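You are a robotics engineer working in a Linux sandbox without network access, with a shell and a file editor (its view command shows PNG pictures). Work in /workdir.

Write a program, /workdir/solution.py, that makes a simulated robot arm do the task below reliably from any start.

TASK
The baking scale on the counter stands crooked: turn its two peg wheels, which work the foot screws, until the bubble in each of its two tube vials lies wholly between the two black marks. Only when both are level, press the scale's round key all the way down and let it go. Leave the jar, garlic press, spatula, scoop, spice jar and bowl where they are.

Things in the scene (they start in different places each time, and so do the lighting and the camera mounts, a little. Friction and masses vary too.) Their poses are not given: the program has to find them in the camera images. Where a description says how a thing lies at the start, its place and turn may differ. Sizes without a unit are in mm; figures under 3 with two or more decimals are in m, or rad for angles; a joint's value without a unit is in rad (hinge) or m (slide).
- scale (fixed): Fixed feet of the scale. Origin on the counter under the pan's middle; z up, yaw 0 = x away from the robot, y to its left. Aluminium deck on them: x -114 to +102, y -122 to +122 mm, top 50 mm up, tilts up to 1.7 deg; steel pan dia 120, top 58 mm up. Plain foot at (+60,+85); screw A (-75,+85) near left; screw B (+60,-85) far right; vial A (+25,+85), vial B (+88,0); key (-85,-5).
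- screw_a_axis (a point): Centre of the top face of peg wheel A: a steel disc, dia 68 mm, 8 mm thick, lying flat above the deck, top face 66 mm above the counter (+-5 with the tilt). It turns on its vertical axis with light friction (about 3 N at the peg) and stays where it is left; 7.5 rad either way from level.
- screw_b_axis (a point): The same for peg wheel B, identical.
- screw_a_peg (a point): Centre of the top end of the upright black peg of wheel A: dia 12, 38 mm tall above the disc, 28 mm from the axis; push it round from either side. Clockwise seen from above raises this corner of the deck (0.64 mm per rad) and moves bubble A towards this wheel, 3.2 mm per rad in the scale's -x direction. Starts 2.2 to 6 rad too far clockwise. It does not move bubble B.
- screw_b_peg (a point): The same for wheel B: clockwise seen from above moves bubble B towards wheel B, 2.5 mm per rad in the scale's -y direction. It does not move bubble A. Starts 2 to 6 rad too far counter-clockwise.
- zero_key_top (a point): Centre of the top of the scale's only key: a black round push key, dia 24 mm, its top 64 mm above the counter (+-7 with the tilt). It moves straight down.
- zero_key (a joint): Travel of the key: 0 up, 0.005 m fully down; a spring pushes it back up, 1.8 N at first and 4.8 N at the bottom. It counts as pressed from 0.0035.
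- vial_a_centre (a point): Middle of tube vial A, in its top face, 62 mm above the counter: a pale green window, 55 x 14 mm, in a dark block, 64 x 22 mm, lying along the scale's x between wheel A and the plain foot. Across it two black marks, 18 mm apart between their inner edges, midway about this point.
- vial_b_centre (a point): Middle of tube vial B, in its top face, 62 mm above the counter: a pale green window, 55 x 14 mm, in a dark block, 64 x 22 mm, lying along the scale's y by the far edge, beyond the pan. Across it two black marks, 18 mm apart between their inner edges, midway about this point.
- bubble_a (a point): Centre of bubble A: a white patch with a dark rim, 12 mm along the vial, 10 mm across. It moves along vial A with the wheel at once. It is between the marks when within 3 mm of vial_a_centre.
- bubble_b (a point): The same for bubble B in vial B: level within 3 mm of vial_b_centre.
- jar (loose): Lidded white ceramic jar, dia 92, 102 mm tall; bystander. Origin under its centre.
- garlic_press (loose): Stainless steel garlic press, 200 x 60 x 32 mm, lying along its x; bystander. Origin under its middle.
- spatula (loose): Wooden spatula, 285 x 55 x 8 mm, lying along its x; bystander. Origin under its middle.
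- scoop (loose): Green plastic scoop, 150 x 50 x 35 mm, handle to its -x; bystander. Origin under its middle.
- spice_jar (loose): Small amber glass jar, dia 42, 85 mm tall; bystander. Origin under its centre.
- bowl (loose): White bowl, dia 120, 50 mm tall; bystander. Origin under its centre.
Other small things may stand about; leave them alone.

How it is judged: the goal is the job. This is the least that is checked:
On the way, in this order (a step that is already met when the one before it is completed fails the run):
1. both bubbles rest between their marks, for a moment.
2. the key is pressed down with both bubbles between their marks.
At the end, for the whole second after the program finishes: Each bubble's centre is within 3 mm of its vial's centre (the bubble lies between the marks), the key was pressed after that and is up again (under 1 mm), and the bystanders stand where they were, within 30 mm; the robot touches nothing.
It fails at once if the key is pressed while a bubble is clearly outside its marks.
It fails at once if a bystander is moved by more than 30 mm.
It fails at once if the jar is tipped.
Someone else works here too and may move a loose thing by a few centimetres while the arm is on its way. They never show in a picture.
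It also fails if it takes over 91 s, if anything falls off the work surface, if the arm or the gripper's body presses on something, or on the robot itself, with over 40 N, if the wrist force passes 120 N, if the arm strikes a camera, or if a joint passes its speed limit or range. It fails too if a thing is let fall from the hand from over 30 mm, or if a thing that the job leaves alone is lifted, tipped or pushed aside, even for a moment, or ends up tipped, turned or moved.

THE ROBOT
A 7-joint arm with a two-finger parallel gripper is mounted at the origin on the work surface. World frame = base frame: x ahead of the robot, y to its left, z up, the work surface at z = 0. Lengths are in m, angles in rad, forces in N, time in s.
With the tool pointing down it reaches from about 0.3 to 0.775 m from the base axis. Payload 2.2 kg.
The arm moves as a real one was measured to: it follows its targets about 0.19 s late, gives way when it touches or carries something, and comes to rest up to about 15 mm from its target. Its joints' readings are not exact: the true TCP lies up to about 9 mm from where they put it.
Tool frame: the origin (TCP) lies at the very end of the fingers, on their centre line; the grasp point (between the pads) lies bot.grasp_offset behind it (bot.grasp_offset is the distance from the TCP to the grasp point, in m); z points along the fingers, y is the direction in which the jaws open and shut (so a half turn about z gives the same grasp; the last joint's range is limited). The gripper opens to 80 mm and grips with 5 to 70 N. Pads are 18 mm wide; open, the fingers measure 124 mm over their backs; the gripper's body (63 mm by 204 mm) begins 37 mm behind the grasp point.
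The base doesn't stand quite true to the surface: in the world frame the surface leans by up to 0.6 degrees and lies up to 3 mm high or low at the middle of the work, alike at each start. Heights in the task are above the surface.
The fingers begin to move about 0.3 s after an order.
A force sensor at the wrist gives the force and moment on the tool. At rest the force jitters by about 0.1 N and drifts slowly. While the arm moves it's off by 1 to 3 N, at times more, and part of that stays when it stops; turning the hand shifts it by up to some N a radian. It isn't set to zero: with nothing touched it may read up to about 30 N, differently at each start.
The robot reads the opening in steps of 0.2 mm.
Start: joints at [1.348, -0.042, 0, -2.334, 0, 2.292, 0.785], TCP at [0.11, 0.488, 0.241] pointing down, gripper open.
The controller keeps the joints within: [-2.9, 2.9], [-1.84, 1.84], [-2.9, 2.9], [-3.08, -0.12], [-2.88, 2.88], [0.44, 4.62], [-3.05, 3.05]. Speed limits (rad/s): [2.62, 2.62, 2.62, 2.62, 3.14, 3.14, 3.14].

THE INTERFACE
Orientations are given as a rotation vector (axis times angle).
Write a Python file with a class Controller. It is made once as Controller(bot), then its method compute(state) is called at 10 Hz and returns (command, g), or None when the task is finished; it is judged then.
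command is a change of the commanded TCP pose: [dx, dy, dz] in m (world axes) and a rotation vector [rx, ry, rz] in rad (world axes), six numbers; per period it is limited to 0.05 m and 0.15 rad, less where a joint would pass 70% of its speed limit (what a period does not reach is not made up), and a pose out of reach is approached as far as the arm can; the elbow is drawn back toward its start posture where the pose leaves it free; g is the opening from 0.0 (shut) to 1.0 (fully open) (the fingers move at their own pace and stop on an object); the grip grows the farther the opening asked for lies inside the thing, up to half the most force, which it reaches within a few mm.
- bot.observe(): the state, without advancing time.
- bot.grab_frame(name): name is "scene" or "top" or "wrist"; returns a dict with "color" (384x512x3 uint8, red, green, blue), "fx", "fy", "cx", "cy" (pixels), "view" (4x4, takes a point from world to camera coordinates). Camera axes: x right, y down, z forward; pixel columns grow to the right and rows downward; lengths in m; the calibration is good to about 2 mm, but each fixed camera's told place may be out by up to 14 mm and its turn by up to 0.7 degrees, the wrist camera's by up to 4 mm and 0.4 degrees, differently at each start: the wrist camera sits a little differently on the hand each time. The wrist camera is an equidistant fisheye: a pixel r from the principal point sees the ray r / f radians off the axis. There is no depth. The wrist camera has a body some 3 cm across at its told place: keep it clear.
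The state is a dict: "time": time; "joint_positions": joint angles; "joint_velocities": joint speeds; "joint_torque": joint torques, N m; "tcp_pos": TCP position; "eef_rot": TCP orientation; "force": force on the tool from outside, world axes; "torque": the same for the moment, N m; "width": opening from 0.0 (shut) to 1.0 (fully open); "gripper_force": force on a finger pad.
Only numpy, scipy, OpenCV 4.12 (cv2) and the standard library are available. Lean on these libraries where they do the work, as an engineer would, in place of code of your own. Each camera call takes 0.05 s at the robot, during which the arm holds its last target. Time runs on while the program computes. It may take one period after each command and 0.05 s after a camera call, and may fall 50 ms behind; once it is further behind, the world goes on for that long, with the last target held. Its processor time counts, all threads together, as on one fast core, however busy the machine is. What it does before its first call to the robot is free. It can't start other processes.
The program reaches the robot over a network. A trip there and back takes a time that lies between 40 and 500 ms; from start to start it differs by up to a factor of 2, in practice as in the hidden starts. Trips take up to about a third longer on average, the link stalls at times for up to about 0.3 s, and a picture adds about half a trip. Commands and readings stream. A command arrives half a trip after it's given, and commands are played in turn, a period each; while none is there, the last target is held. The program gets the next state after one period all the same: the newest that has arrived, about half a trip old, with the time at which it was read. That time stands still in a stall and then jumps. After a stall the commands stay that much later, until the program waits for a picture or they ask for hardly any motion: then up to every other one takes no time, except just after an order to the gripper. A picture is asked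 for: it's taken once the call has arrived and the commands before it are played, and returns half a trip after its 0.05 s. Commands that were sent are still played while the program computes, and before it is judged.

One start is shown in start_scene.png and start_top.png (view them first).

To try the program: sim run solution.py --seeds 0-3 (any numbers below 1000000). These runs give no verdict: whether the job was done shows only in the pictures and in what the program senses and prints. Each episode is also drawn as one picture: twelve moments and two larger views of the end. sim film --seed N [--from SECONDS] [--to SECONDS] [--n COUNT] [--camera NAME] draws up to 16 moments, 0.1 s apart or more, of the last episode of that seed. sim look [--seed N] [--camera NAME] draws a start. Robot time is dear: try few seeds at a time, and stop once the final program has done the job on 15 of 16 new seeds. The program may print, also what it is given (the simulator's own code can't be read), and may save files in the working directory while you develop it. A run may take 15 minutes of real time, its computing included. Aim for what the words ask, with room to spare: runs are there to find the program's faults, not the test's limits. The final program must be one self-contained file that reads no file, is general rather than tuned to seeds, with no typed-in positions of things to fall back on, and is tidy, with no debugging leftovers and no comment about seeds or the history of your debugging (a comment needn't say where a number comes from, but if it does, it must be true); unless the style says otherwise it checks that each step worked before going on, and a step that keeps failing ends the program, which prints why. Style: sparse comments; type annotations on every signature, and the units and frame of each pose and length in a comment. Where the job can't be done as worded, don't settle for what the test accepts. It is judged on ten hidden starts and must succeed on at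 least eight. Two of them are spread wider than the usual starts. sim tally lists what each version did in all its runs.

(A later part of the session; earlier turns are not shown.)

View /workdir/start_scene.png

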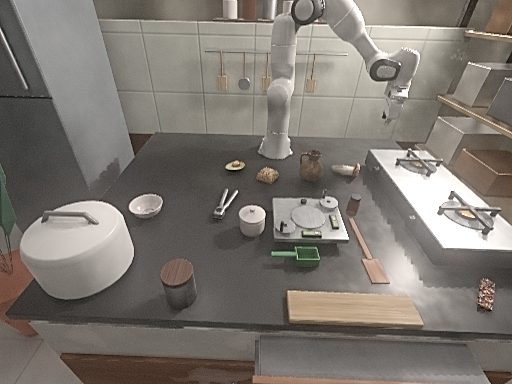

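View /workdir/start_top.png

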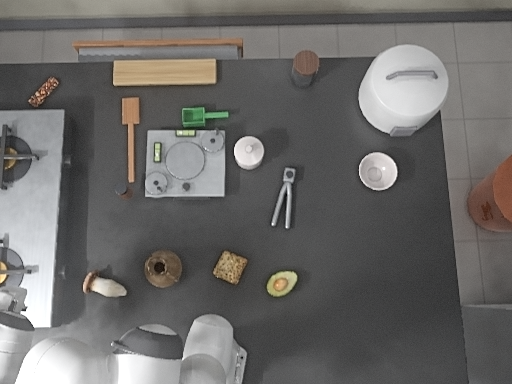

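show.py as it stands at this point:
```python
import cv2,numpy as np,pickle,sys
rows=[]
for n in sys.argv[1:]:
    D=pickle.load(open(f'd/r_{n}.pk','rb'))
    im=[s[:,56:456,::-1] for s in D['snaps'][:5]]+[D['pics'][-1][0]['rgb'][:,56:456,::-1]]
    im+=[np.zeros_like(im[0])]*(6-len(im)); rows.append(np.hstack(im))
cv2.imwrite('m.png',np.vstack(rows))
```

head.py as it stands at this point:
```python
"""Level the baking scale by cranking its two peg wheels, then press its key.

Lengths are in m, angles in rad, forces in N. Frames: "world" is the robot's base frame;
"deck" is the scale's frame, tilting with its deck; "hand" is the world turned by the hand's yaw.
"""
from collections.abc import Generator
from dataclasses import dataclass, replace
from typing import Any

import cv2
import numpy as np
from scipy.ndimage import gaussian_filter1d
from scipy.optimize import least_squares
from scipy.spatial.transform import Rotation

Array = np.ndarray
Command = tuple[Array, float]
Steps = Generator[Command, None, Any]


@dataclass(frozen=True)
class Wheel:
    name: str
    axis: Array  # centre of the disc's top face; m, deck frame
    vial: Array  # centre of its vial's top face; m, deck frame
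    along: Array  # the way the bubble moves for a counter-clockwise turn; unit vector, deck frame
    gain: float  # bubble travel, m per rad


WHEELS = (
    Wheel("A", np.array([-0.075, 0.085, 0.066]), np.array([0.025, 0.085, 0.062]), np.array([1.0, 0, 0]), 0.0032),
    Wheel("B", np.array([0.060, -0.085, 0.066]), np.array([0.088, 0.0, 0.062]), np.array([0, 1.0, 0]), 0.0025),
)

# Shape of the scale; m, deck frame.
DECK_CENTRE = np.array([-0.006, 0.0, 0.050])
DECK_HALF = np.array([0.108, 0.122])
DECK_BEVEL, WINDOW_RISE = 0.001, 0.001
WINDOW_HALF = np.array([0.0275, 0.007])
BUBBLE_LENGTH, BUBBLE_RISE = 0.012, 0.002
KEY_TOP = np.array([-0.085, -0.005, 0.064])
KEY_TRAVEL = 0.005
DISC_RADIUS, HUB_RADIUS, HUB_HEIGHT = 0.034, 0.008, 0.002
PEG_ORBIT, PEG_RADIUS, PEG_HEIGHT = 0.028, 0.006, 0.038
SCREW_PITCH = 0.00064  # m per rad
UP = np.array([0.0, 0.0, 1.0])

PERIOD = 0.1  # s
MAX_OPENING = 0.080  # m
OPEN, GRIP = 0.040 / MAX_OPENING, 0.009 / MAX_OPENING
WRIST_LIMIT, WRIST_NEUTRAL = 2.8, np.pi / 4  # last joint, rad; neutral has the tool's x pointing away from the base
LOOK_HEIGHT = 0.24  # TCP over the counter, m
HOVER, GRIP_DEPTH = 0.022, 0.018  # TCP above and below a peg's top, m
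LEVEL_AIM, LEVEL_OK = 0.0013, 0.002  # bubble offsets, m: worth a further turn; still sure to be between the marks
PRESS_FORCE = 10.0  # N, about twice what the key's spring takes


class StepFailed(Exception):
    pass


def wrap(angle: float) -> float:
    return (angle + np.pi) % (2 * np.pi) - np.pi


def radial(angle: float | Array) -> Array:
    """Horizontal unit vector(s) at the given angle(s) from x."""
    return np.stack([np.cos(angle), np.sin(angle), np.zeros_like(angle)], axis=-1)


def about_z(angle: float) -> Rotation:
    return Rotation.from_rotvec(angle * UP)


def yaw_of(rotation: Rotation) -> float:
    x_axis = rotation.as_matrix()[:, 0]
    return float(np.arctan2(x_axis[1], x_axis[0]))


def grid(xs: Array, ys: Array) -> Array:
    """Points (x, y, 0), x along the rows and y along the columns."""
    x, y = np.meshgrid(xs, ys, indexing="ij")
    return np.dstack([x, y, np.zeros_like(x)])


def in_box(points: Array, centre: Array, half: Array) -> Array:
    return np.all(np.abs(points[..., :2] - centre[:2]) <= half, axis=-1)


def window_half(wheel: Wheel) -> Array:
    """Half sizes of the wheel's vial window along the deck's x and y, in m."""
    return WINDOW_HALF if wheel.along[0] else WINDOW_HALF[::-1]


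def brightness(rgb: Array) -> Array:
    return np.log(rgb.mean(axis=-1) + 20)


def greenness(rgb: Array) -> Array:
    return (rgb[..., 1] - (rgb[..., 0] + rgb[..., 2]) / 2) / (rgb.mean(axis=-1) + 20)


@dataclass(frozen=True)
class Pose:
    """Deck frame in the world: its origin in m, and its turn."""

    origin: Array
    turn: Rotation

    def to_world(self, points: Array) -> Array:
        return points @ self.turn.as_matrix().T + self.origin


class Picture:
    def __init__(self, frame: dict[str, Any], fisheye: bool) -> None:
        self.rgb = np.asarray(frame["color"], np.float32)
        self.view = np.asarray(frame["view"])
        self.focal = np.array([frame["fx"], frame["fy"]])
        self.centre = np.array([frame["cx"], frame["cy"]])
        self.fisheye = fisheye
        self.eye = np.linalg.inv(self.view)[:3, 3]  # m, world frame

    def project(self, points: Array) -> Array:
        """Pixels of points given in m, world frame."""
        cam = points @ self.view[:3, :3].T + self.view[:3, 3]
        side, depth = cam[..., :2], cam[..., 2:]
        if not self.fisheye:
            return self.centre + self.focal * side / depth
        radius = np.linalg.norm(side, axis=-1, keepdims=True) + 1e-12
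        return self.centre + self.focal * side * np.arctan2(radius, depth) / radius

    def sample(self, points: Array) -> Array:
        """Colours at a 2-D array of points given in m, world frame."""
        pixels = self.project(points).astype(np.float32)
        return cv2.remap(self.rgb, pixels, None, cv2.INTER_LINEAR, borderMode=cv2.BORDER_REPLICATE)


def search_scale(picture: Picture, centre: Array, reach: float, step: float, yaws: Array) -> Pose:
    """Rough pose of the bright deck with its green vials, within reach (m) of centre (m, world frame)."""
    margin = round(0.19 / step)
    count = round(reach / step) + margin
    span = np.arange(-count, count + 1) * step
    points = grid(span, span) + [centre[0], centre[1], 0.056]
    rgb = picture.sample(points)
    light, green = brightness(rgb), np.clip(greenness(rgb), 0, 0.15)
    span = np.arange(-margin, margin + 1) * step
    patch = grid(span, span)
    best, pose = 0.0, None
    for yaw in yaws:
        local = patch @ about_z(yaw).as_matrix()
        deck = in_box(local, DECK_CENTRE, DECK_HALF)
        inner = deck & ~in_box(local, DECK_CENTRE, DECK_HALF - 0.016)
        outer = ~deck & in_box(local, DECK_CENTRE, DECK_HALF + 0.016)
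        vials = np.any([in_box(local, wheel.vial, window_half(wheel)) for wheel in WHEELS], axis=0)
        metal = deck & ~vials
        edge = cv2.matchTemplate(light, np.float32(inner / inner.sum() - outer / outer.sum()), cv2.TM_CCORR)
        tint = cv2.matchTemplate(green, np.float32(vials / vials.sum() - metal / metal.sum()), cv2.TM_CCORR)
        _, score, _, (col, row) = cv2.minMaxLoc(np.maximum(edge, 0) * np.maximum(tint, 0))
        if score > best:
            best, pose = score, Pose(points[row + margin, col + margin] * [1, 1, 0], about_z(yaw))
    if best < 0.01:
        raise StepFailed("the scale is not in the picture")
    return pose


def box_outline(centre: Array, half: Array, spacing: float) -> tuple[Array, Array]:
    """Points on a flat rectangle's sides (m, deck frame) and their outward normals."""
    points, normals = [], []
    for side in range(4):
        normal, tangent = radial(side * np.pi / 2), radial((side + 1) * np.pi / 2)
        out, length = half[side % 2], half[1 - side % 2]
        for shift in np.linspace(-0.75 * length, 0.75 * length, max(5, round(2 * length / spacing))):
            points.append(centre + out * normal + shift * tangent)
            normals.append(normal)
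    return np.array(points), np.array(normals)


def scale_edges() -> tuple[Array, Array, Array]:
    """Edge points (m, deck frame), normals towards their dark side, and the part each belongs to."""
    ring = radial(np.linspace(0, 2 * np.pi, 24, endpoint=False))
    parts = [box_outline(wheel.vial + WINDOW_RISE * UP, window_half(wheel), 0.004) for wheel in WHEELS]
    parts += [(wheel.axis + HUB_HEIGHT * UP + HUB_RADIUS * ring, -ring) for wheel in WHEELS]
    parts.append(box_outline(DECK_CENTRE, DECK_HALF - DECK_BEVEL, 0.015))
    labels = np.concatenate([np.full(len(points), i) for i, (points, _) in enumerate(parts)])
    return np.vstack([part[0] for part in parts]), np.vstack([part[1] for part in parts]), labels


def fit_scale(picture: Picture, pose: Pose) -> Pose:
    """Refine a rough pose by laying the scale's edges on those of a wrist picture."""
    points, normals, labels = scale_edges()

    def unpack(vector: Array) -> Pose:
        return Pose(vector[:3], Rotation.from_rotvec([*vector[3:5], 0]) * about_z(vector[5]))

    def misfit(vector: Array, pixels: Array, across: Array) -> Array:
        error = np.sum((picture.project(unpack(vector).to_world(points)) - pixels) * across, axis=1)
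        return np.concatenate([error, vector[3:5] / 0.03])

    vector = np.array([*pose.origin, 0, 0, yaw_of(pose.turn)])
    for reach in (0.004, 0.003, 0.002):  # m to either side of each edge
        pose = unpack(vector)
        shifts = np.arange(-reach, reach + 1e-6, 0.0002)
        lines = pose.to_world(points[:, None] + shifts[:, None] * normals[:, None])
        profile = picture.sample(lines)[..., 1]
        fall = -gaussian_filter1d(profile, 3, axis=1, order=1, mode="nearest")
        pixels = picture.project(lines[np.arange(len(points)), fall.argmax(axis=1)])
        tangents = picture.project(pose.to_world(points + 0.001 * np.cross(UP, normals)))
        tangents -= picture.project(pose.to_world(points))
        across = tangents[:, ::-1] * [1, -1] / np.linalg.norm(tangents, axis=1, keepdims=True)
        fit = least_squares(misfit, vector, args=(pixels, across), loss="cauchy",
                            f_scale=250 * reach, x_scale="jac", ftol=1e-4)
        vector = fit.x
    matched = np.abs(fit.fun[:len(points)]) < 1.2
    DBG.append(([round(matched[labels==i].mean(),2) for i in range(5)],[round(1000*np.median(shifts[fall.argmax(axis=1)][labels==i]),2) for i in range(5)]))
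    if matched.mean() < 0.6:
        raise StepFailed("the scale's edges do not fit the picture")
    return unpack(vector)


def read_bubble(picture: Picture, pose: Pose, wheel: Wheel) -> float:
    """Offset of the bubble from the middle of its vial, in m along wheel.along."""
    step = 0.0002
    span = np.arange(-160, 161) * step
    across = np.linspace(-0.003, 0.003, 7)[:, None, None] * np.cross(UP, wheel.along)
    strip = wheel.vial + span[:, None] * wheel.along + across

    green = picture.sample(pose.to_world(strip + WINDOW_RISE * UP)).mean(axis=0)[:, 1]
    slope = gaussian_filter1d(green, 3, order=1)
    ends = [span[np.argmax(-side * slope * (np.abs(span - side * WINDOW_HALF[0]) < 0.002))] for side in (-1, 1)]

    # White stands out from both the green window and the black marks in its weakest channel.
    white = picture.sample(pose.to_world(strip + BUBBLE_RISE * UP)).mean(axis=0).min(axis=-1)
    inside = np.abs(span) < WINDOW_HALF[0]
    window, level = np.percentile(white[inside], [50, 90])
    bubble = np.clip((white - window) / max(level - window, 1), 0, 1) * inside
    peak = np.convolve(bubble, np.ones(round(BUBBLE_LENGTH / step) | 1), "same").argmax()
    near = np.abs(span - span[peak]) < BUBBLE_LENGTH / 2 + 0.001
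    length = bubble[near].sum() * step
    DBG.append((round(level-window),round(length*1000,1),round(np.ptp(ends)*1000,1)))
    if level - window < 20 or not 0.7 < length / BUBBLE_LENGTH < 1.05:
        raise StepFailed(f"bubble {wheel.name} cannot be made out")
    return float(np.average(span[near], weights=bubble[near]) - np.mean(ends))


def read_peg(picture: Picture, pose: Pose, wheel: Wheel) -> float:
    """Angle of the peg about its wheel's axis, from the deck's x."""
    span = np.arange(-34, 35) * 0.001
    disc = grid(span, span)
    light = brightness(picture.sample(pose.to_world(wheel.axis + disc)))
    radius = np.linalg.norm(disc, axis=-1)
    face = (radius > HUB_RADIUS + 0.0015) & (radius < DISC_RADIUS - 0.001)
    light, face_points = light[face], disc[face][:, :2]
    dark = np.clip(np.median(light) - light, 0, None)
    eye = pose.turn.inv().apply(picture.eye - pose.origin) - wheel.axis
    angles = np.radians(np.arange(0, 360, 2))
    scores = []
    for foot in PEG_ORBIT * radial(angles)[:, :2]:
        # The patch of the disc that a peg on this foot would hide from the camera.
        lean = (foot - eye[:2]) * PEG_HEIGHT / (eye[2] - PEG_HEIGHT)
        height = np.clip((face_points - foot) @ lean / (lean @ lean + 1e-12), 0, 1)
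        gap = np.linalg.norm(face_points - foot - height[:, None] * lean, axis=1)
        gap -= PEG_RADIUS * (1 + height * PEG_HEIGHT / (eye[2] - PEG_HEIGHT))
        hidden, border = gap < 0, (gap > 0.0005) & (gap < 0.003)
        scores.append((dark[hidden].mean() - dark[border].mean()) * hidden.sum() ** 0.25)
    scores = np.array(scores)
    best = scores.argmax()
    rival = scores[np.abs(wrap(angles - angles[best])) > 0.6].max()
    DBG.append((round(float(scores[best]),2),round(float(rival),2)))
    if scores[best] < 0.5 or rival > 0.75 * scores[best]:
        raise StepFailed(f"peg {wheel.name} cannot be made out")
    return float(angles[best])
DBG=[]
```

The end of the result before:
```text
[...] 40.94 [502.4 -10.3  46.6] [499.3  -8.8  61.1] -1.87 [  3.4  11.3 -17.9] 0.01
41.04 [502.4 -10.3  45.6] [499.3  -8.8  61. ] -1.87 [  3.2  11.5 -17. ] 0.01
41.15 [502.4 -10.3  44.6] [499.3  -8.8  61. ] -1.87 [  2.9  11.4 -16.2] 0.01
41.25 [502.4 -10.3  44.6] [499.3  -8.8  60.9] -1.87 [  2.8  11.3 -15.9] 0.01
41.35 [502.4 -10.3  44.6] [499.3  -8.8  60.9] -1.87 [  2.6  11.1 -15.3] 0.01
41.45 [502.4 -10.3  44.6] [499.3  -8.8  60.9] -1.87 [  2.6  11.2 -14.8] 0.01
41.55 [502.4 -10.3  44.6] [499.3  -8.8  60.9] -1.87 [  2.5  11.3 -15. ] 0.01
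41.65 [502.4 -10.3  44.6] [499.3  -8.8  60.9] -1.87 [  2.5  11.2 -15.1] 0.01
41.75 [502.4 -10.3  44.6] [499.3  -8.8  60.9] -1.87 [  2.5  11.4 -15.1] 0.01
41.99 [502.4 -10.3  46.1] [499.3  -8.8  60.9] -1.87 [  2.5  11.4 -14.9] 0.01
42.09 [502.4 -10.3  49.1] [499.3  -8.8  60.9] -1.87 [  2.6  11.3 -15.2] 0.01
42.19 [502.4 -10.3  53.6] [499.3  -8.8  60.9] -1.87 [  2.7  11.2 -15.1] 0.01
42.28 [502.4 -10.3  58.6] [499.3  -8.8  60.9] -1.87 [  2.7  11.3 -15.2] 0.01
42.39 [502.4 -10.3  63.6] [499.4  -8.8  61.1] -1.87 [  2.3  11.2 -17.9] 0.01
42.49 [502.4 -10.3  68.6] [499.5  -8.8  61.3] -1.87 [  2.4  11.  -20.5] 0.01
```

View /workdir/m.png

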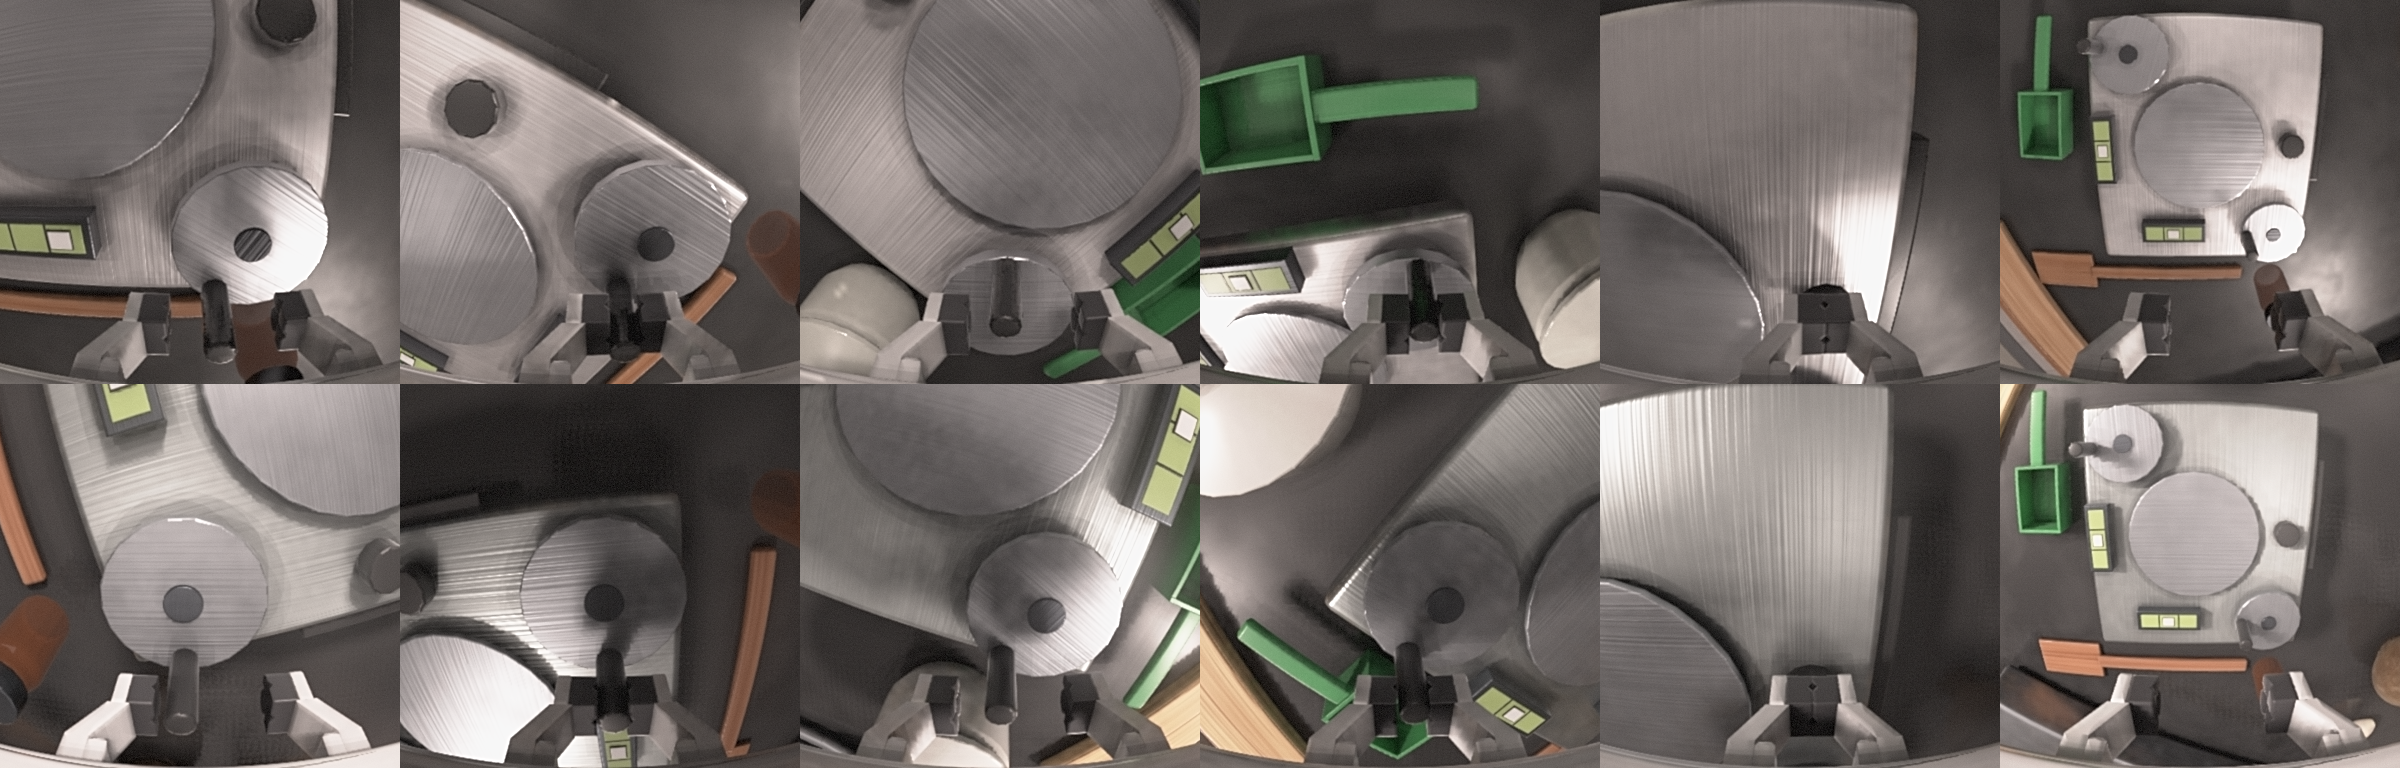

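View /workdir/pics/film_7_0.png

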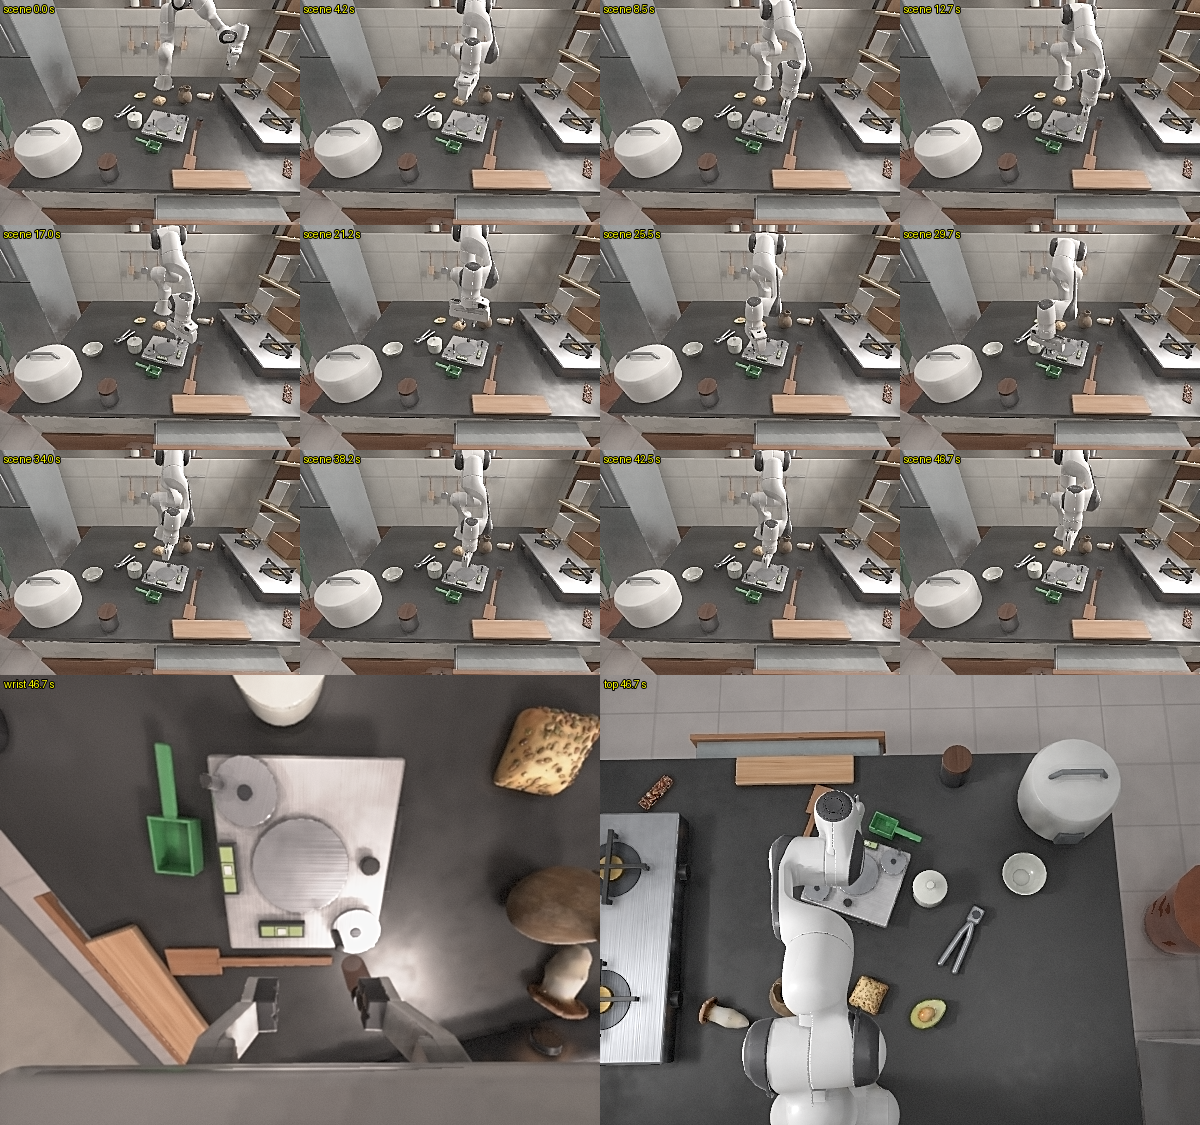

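```bash
cd /workdir; cat > circ.py <<'E'
import numpy as np,pickle,sys
from scipy.spatial.transform import Rotation as R
np.set_printoptions(precision=1,suppress=True,linewidth=200)
for n in sys.argv[1:]:
    D=pickle.load(open(f'd/r_{n}.pk','rb')); tr=D['tr']
    g=np.array([s['gripper_force']>20 and s['width']>0.1 for s,_,_ in tr]); e=np.flatnonzero(np.diff(np.r_[0,g,0]))
    for a,b in e.reshape(-1,2):
        A=[];B=[];B2=[];A2=[]
        for s,t,y in tr[a:b]:
            m=R.from_rotvec(s['eef_rot']).as_matrix(); A.append(np.c_[np.eye(2),m[:2,:2]]); B.append(s['tcp_pos'][:2]-0.009*m[:2,2])
        x=np.linalg.lstsq(np.vstack(A),np.concatenate(B),rcond=None)[0]; r=np.vstack(A)@x-np.concatenate(B)
        s0=tr[a-5][0]; m=R.from_rotvec(s0['eef_rot']).as_matrix()
        # commanded circle
        for s,t,y in tr[a:b]: A2.append(np.c_[np.eye(2),[[np.cos(y),np.sin(y)],[np.sin(y),-np.cos(y)]]]); B2.append(t[:2])
        x2=np.linalg.lstsq(np.vstack(A2),np.concatenate(B2),rcond=None)[0]
        est=s0['tcp_pos'][:2]-m[:2,:2]@x2[2:]
        print(n,'axis true-est',(x[:2]-est)*1e3,'d meas',x[2:]*1e3,'d cmd',x2[2:]*1e3,'rms',round(r.std()*1e3,1),'q7max',round(max(abs(s['joint_positions'][6]) for s,_,_ in tr),2), 'ang',round(tr[b-1][2]-tr[a][2],1))
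E
python3 circ.py 5413 5414; sim run dev.py --seeds 2-5 | grep -v align
```

```text
5413 axis true-est [2.3 6.8] d meas [-16.2 -16. ] d cmd [-23.2 -15.6] rms 0.5 q7max 2.79 ang 5.3
5413 axis true-est [-6.  -1.8] d meas [26.8  5. ] d cmd [28. -0.] rms 0.3 q7max 2.79 ang -2.5
5414 axis true-est [-3.2  8.1] d meas [-27.5   1.9] d cmd [-28.   0.] rms 0.1 q7max 2.75 ang 3.3
5414 axis true-est [-3.  -2.8] d meas [-24.2 -15.6] d cmd [-19.3 -20.3] rms 0.8 q7max 2.75 ang -4.3
seed 2: ran (46.27 s, 0.38 s of it while the program computed)
  peaks (forces smoothed over 0.04 s; joint_speed as a share of its limit): {'wrist_N': 15.04, 'joint_speed': 0.47}
  printed:
    Bubble offsets: A -13.8 mm, B +8.1 mm
    3.6 [551.7  -5.3  51.8] [-0.3 -1.1  3.7] 1.57 0.0 [([0.97, 1.0, 1.0, 1.0, 0.78], [0.2, 0.2, 0.0, -0.3, -0.3]), (83, 9.9, 55.4), (88, 9.9, 55.6)]
    Bubble offsets: A -13.3 mm, B +9.1 mm
    7.0 [548.7   1.2  50.4] [0.8 1.5 4.1] -1.51 1.82 [([0.63, 0.97, 1.0, 0.38, 0.85], [1.0, 0.6, -0.2, -0.1, -0.2]), (64, 10.1, 57.2), (87, 10.8, 55.8), (2.43, 0.19)]
    7.0 bias [-3.3 -1.4  0. ]
    7.0 turn A 4.15 yaw -1.25
    11.8 peak force 0.9
    12.8 grip 11.3 34.94596231263131
    17.4 peak force 12.2
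    17.4 end grip 11.3 35.01175045967102
    Bubble offsets: A -0.4 mm, B +8.2 mm
    20.3 [548.6  -2.4  50.9] [-0.1 -1.8  3.4] 3.21 3.11 [([1.0, 1.0, 1.0, 0.96, 0.87], [0.3, 0.2, 0.0, -0.2, 0.0]), (72, 10.0, 55.6), (84, 10.1, 55.4), (1.32, 0.04)]
    20.3 turn B -3.27 yaw 3.17
    23.9 peak force 1.0
    25.0 grip 11.3 34.9984073638916
    28.8 peak force 7.8
    28.8 end grip 11.3 34.988311529159546
    Bubble offsets: A -0.7 mm, B +0.0 mm
    31.8 [549.7  -2.9  52. ] [-0.5 -1.8  3.6] 0.06 0.0 [([1.0, 1.0, 0.75, 1.0, 0.92], [0.4, 0.4, -0.2, -0.2, -0.2]), (79, 10.2, 55.8), (88, 10.1, 55.4)]
    Key pushed with 12.3 N, 3.0 mm below where its top was seen
    Bubble offsets: A -0.8 mm, B +0.2 mm
    44.7 [549.1  -2.4  50.4] [ 0.3 -0.7  3.7] -1.51 0.0 [([0.89, 1.0, 0.96, 1.0, 0.82], [-0.2, 0.5, -0.1, 0.0, -0.1]), (69, 9.7, 55.4), (83, 10.0, 55.8)]
    Done: scale level, key pressed and released
    file 7598
seed 3: ran (46.63 s, 0.38 s of it while the program computed)
  peaks (forces smoothed over 0.04 s; joint_speed as a share of its limit): {'wrist_N': 13.17, 'joint_speed': 0.44}
  printed:
    Bubble offsets: A -7.6 mm, B +11.0 mm
    3.8 [590.1  38.8  53.2] [-0.4 -1.2  4.9] 1.66 0.0 [([1.0, 1.0, 0.92, 1.0, 0.92], [0.2, 0.4, -0.1, -0.2, -0.4]), (84, 10.0, 55.8), (85, 10.0, 55.4)]
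    Bubble offsets: A -8.0 mm, B +11.4 mm
    7.3 [590.8  38.6  52.3] [ 2.4 -0.9  4.9] -1.49 3.84 [([0.97, 1.0, 1.0, 0.67, 0.72], [-0.2, 0.4, 0.0, -0.2, -0.7]), (74, 9.4, 55.0), (83, 9.7, 55.6), (2.99, 0.97)]
    7.3 bias [0.2 0.3 0. ]
    7.3 turn A 2.51 yaw 0.78
    13.6 peak force 0.9
    14.6 grip 11.3 34.94615775233797
    17.7 peak force 8.4
    17.7 end grip 11.3 35.25552056901688
    Bubble offsets: A +1.0 mm, B +11.3 mm
    20.5 [589.5  38.8  52.8] [-0.6 -2.4  4.4] 3.23 4.26 [([1.0, 1.0, 1.0, 0.96, 0.83], [0.3, 0.3, 0.0, -0.2, -0.4]), (77, 9.8, 55.8), (85, 10.0, 55.4), (1.63, 0.78)]
    20.5 turn B -4.52 yaw 3.52
    24.0 peak force 1.1
    25.0 grip 11.1 35.00499486923218
    30.0 peak force 9.4
    30.0 end grip 11.1 35.138632657472044
    Bubble offsets: A +0.7 mm, B +0.3 mm
    33.1 [589.7  38.3  52.9] [ 0.4 -1.6  4.8] -1.49 0.0 [([1.0, 1.0, 1.0, 1.0, 0.55], [-0.2, 0.6, 0.0, -0.2, -0.4]), (71, 9.5, 55.2), (77, 9.8, 55.6)]
    Key pushed with 11.5 N, 3.6 mm below where its top was seen
    Bubble offsets: A +0.7 mm, B +0.5 mm
    45.1 [589.8  38.7  52.7] [ 0.5 -1.5  4.8] -1.49 0.0 [([1.0, 1.0, 1.0, 0.79, 0.73], [-0.2, 0.4, 0.2, -0.1, -0.7]), (71, 9.6, 55.2), (76, 10.0, 55.6)]
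    Done: scale level, key pressed and released
    file 7596
seed 4: ran (42.84 s, 0.56 s of it while the program computed)
  peaks (forces smoothed over 0.04 s; joint_speed as a share of its limit): {'wrist_N': 16.47, 'joint_speed': 0.49}
  printed:
    Bubble offsets: A -12.7 mm, B +8.6 mm
    3.4 [552.   50.1  48.8] [-0.2 -1.  -8.1] 1.4 0.0 [([1.0, 1.0, 1.0, 1.0, 0.92], [0.4, 0.4, 0.0, -0.2, -0.4]), (87, 10.1, 55.8), (85, 9.7, 55.2)]
    Bubble offsets: A -12.7 mm, B +8.9 mm
    6.9 [551.6  48.7  49. ] [ 1.5 -0.8 -8.1] -1.71 2.23 [([0.97, 1.0, 0.96, 0.83, 0.75], [0.0, 0.4, -0.2, -0.2, -1.0]), (70, 9.7, 55.2), (79, 9.7, 55.4), (2.24, 0.33)]
    6.9 bias [ 0.7 -0.1  0. ]
    6.9 turn A 3.97 yaw -1.05
    11.7 peak force 1.2
    12.6 grip 11.3 34.923206903622486
    17.1 peak force 8.6
    17.1 end grip 11.3 34.92321252822876
    Bubble offsets: A +0.6 mm, B +8.7 mm
    19.9 [551.5  48.8  47.4] [-0.3 -2.8 -8.5] 3.0 3.35 [([1.0, 1.0, 1.0, 1.0, 0.77], [0.4, 0.3, -0.5, 0.0, -0.2]), (79, 10.1, 55.6), (83, 9.6, 55.2), (1.08, 0.05)]
    19.9 turn B -3.48 yaw 3.2
    23.3 peak force 1.0
    24.3 grip 11.3 34.993059039115906
    28.3 peak force 15.4
    28.3 end grip 11.3 34.998053312301636
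    Bubble offsets: A +0.4 mm, B +0.1 mm
    31.2 [550.6  48.4  49.3] [ 0.  -1.9 -8. ] -0.15 0.0 [([1.0, 1.0, 0.92, 1.0, 0.92], [0.2, 0.2, -0.2, -0.2, -0.2]), (82, 10.1, 55.4), (82, 10.0, 55.2)]
    Key pushed with 12.9 N, -0.3 mm below where its top was seen
    Bubble offsets: A +0.2 mm, B +0.4 mm
    41.3 [551.3  49.6  48.3] [ 0.7 -1.7 -8.1] -1.71 0.0 [([1.0, 1.0, 1.0, 0.96, 0.65], [0.2, 0.4, 0.0, -0.2, -0.6]), (65, 9.5, 55.2), (80, 10.0, 55.6)]
    Done: scale level, key pressed and released
    file 7600
seed 5: ran (49.22 s, 0.42 s of it while the program computed)
  peaks (forces smoothed over 0.04 s; joint_speed as a share of its limit): {'wrist_N': 14.6, 'joint_speed': 0.45}
  printed:
    Bubble offsets: A -7.1 mm, B +11.7 mm
    3.9 [624.1  74.6  50.9] [ 0.1 -1.5  3.1] 1.57 0.0 [([1.0, 1.0, 1.0, 1.0, 0.7], [0.3, 0.4, 0.0, -0.2, -0.8]), (82, 10.0, 55.6), (85, 10.1, 55.6)]
    Bubble offsets: A -7.1 mm, B +12.0 mm
    7.6 [621.7  68.7  50.2] [ 2.2 -0.9  3.1] -1.52 3.91 [([1.0, 1.0, 1.0, 1.0, 0.65], [0.2, 0.2, 0.2, -0.2, -0.8]), (75, 9.9, 55.4), (79, 10.0, 55.0), (1.43, 0.31)]
    7.6 bias [ 3.  -1.3  0. ]
    7.6 turn A 2.21 yaw 0.82
    14.2 peak force 1.4
    15.3 grip 11.3 34.98183488845825
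    18.2 peak force 6.3
    18.2 end grip 11.3 35.1499879360199
    Bubble offsets: A +0.3 mm, B +11.9 mm
    21.3 [622.5  71.9  50.2] [ 0.3 -2.2  2.8] 3.2 4.36 [([1.0, 1.0, 1.0, 0.92, 0.65], [0.2, 0.2, 0.0, -0.2, -0.9]), (64, 9.4, 55.0), (84, 10.0, 55.2), (1.29, 0.3)]
    21.3 turn B -4.76 yaw 3.57
    25.7 peak force 1.1
    26.8 grip 11.3 35.001180768013
    32.0 peak force 13.3
    32.0 end grip 11.3 35.29137454228476
    Bubble offsets: A +0.4 mm, B -0.1 mm
    35.4 [622.3  71.6  49.9] [ 0.6 -1.7  3.1] -1.52 0.0 [([1.0, 1.0, 0.88, 1.0, 0.73], [0.2, 0.2, 0.1, -0.1, -0.6]), (76, 10.3, 55.4), (73, 9.7, 55.2)]
    Key pushed with 11.5 N, -0.3 mm below where its top was seen
    Bubble offsets: A +0.5 mm, B +0.3 mm
    47.6 [622.3  72.2  50.7] [ 0.  -1.9  3. ] -1.52 0.0 [([1.0, 1.0, 0.92, 1.0, 0.72], [0.2, 0.2, 0.2, 0.0, -0.6]), (75, 10.2, 55.4), (69, 10.0, 55.0)]
    Done: scale level, key pressed and released
    file 7597
seed 2 drawn, picture: /workdir/pics/film_11_2.png
seed 3 drawn, picture: /workdir/pics/film_11_3.png
seed 4 drawn, picture: /workdir/pics/film_11_4.png
seed 5 drawn, picture: /workdir/pics/film_11_5.png
4 run
```

```bash
cd /workdir; python3 circ.py 7598 7596 7600 7597; python3 show.py 7598 7596 7600 7597
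```

View /workdir/m.png

```text
7598 axis true-est [0.5 8.1] d meas [-20.3   0.7] d cmd [-28.   0.] rms 0.4 q7max 2.49 ang 4.1
7598 axis true-est [-3.8 -2.2] d meas [24.   1.4] d cmd [28. -0.] rms 0.2 q7max 2.49 ang -3.3
7596 axis true-est [-0.1  8.9] d meas [-33.4   2.2] d cmd [-28.  -0.] rms 0.1 q7max 2.8 ang 2.5
7596 axis true-est [-2.6 -2.3] d meas [ 15.2 -20.8] d cmd [ 19.3 -20.3] rms 0.4 q7max 2.8 ang -4.5
7600 axis true-est [2.5 6.3] d meas [-23.7   1.7] d cmd [-28.  -0.] rms 0.3 q7max 2.58 ang 4.0
7600 axis true-est [-5.5 -2.1] d meas [22.   1.8] d cmd [28.  0.] rms 0.2 q7max 2.58 ang -3.5
7597 axis true-est [-0.3  8.1] d meas [-32.7   2.3] d cmd [-28.  -0.] rms 0.1 q7max 2.81 ang 2.2
7597 axis true-est [-4.5 -0.6] d meas [ 13.2 -22.7] d cmd [ 18.7 -20.9] rms 0.5 q7max 2.81 ang -4.8
```

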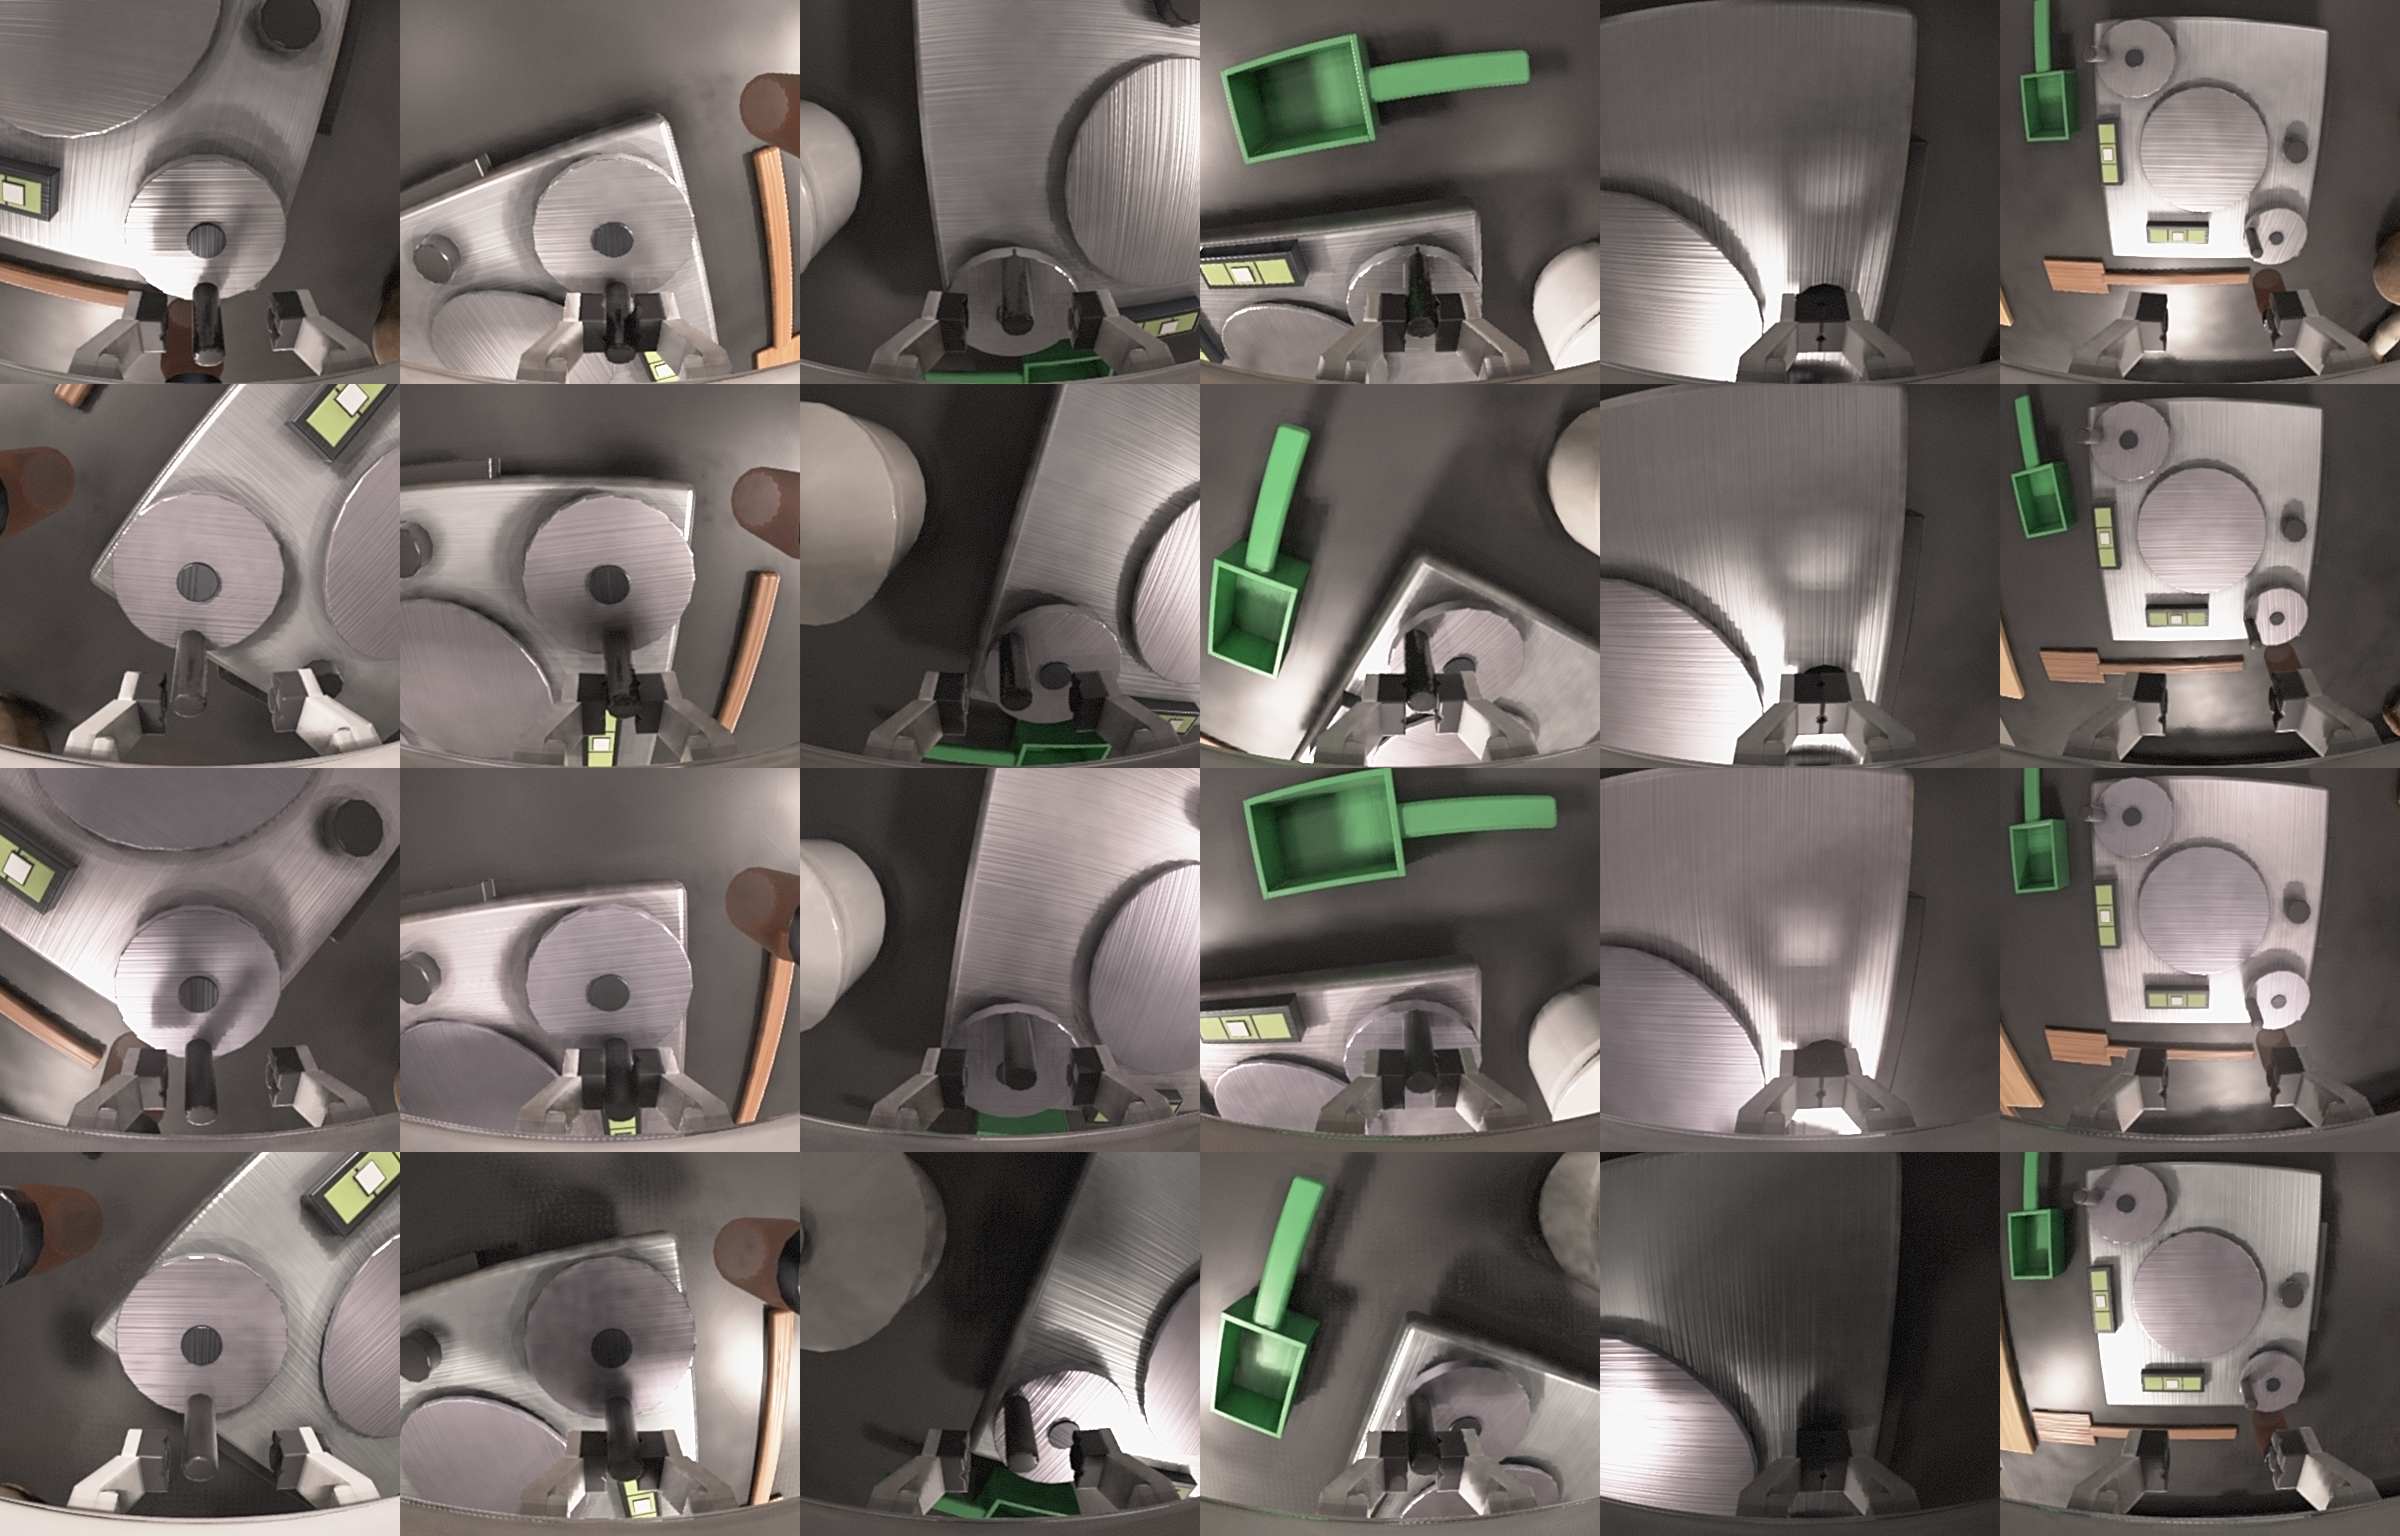

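```bash
cd /workdir; python3 - <<'E'
s=open('head.py').read()
a=s.index("def read_peg")
s=s[:a]+'''def shadow_gap(points: Array, foot: Array, radius: float, height: float, eye: Array) -> Array:
    """Distance from points on a disc to the patch of it that an upright cylinder hides from eye.

    All in m, from the disc's centre; negative inside the patch.
    """
    growth = height / (eye[2] - height)
    lean = (foot - eye)[:2] * growth
    points = (points - foot)[..., :2]
    share = np.clip(points @ lean / (lean @ lean + 1e-12), 0, 1)
    return np.linalg.norm(points - share[..., None] * lean, axis=-1) - radius * (1 + share * growth)


def contrast_kernel(gap: Array, face: Array) -> Array:
    """Weights that respond to a dark patch (gap < 0, in m) in bright surroundings, within the mask face."""
    patch, border = face & (gap < 0), face & (gap > 0.0005) & (gap < 0.003)
    return np.float32(border / border.sum() - patch / patch.sum())


def disc_view(picture: Picture, axis: Array, reach: int) -> Array:
    """Brightness on the level plane about axis (m, world frame), in 1 mm steps, to reach steps past the disc."""
    span = np.arange(-34 - reach, 35 + reach) * 0.001
    return np.float32(brightness(picture.sample(axis + grid(span, span))))


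def read_peg(picture: Picture, axis: Array) -> float:
    """Bearing of the peg (rad, world frame) on the disc centred at axis (m, world frame)."""
    light = disc_view(picture, axis, 0)
    face = DISC_FACE & (np.linalg.norm(DISC_GRID, axis=-1) > HUB_RADIUS + 0.0015)
    light = np.minimum(light, np.median(light[face]))
    bearings = np.radians(np.arange(0, 360, 3))
    scores = np.zeros(len(bearings))
    for i, foot in enumerate(PEG_ORBIT * radial(bearings)):
        kernel = contrast_kernel(shadow_gap(DISC_GRID, foot, PEG_RADIUS, PEG_HEIGHT, picture.eye - axis), face)
        scores[i] = np.sum(kernel * light) * np.sum(kernel < 0) ** 0.25
    best = scores.argmax()
    rival = scores[np.abs(wrap(bearings - bearings[best])) > 0.6].max()
    DBG.append((round(float(scores[best]),2),round(float(rival),2)))
    if scores[best] < 0.5 or rival > 0.75 * scores[best]:
        raise StepFailed("the peg cannot be made out")
    return float(bearings[best])


def locate_wheel(picture: Picture, axis: Array, bearing: float) -> tuple[Array, float]:
    """Refine a disc's centre (m) and its peg's bearing (rad), world frame, by hub and peg in a close view."""
    for reach in (15, 3):
        light, eye = disc_view(picture, axis, reach), picture.eye - axis
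        hub = shadow_gap(DISC_GRID, np.zeros(3), HUB_RADIUS, HUB_HEIGHT, eye)
        matches = []
        for angle in bearing + np.linspace(-0.3, 0.3, 17):
            peg = shadow_gap(DISC_GRID, PEG_ORBIT * radial(angle), PEG_RADIUS, PEG_HEIGHT, eye)
            kernel = contrast_kernel(np.minimum(hub, peg), DISC_FACE)
            _, score, _, (col, row) = cv2.minMaxLoc(cv2.matchTemplate(light, kernel, cv2.TM_CCORR))
            matches.append((score, row - reach, col - reach, angle))
        score, row, col, bearing = max(matches)
        axis = axis + 0.001 * np.array([row, col, 0])
    DBG.append(round(score,2))
    if score < 0.12:
        raise StepFailed("the wheel cannot be made out from close by")
    return axis, bearing
DBG=[]
'''
s=s.replace('''def in_box(''','''DISC_GRID = grid(*[np.arange(-34, 35) * 0.001] * 2)  # m, from a disc's centre
DISC_FACE = np.linalg.norm(DISC_GRID, axis=-1) < DISC_RADIUS - 0.001


def in_box(''',1)
open('head.py','w').write(s)
E
cat > t2.py <<'E'
from head import *
import pickle,glob,time
np.set_printoptions(precision=1,suppress=True,legacy='1.25')
st,fr=pickle.load(open(glob.glob('d/s0*')[0],'rb'))
def T(s):
    m=np.eye(4); m[:3,:3]=Rotation.from_rotvec(s['eef_rot']).as_matrix(); m[:3,3]=s['tcp_pos']; return m
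M=fr['wrist']['view']@T(st)
ims=[]
for n in (5413,5414,7598,7596,7600,7597):
    D=pickle.load(open(f'd/r_{n}.pk','rb')); tr=D['tr']
    g=np.array([s['gripper_force']>20 and s['width']>0.1 for s,_,_ in tr]); e=np.flatnonzero(np.diff(np.r_[0,g,0]))
    for k,(a,b) in enumerate(e.reshape(-1,2)):
        s=tr[a-7][0]; pic=Picture({**fr['wrist'],'color':D['snaps'][2*k],'view':M@np.linalg.inv(T(s))},True)
        A=[np.c_[np.eye(2),[[np.cos(y),np.sin(y)],[np.sin(y),-np.cos(y)]]] for s_,t,y in tr[a:b]]
        x2=np.linalg.lstsq(np.vstack(A),np.concatenate([t[:2] for _,t,_ in tr[a:b]]),rcond=None)[0]
        d=np.r_[A[0][:,2:]@x2[2:],0]; axis=s['tcp_pos']-d-0.02*UP; br=np.arctan2(d[1],d[0])
        t=time.process_time(); ax,b2=locate_wheel(pic,axis,br)
        print(n,(ax-axis)*1e3,round(b2-br,2),DBG[-1],round(time.process_time()-t,3))
        im=D['snaps'][2*k][...,::-1].copy()
        for p in (ax+HUB_HEIGHT*UP,ax+PEG_ORBIT*radial(b2),ax+PEG_ORBIT*radial(b2)+PEG_HEIGHT*UP): cv2.circle(im,tuple(np.int32(pic.project(p)+.5)),2,(0,255,0),-1)
        ims.append(im[120:,130:420])
cv2.imwrite('m.png',np.vstack([np.hstack(ims[:6]),np.hstack(ims[6:])]))
E
python3 t2.py
```

View /workdir/m.png

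```text
5413 [ 2. 10.  0.] -0.04 0.76 0.039
5413 [-5.  1.  0.] 0.04 0.34 0.033
5414 [-7. 11.  0.] 0.0 0.39 0.028
5414 [-6. -5.  0.] 0.04 0.54 0.034
7598 [-1. 12.  0.] 0.0 0.58 0.034
7598 [-4.  0.  0.] 0.04 0.37 0.035
7596 [1. 9. 0.] -0.08 0.45 0.03
7596 [-6. -5.  0.] -0.07 0.48 0.032
7600 [3. 7. 0.] 0.0 0.49 0.036
7600 [-10.  -2.   0.] -0.04 0.34 0.037
7597 [ 2. 10.  0.] -0.04 0.52 0.039
7597 [-12.  -3.   0.] 0.08 0.79 0.036
```

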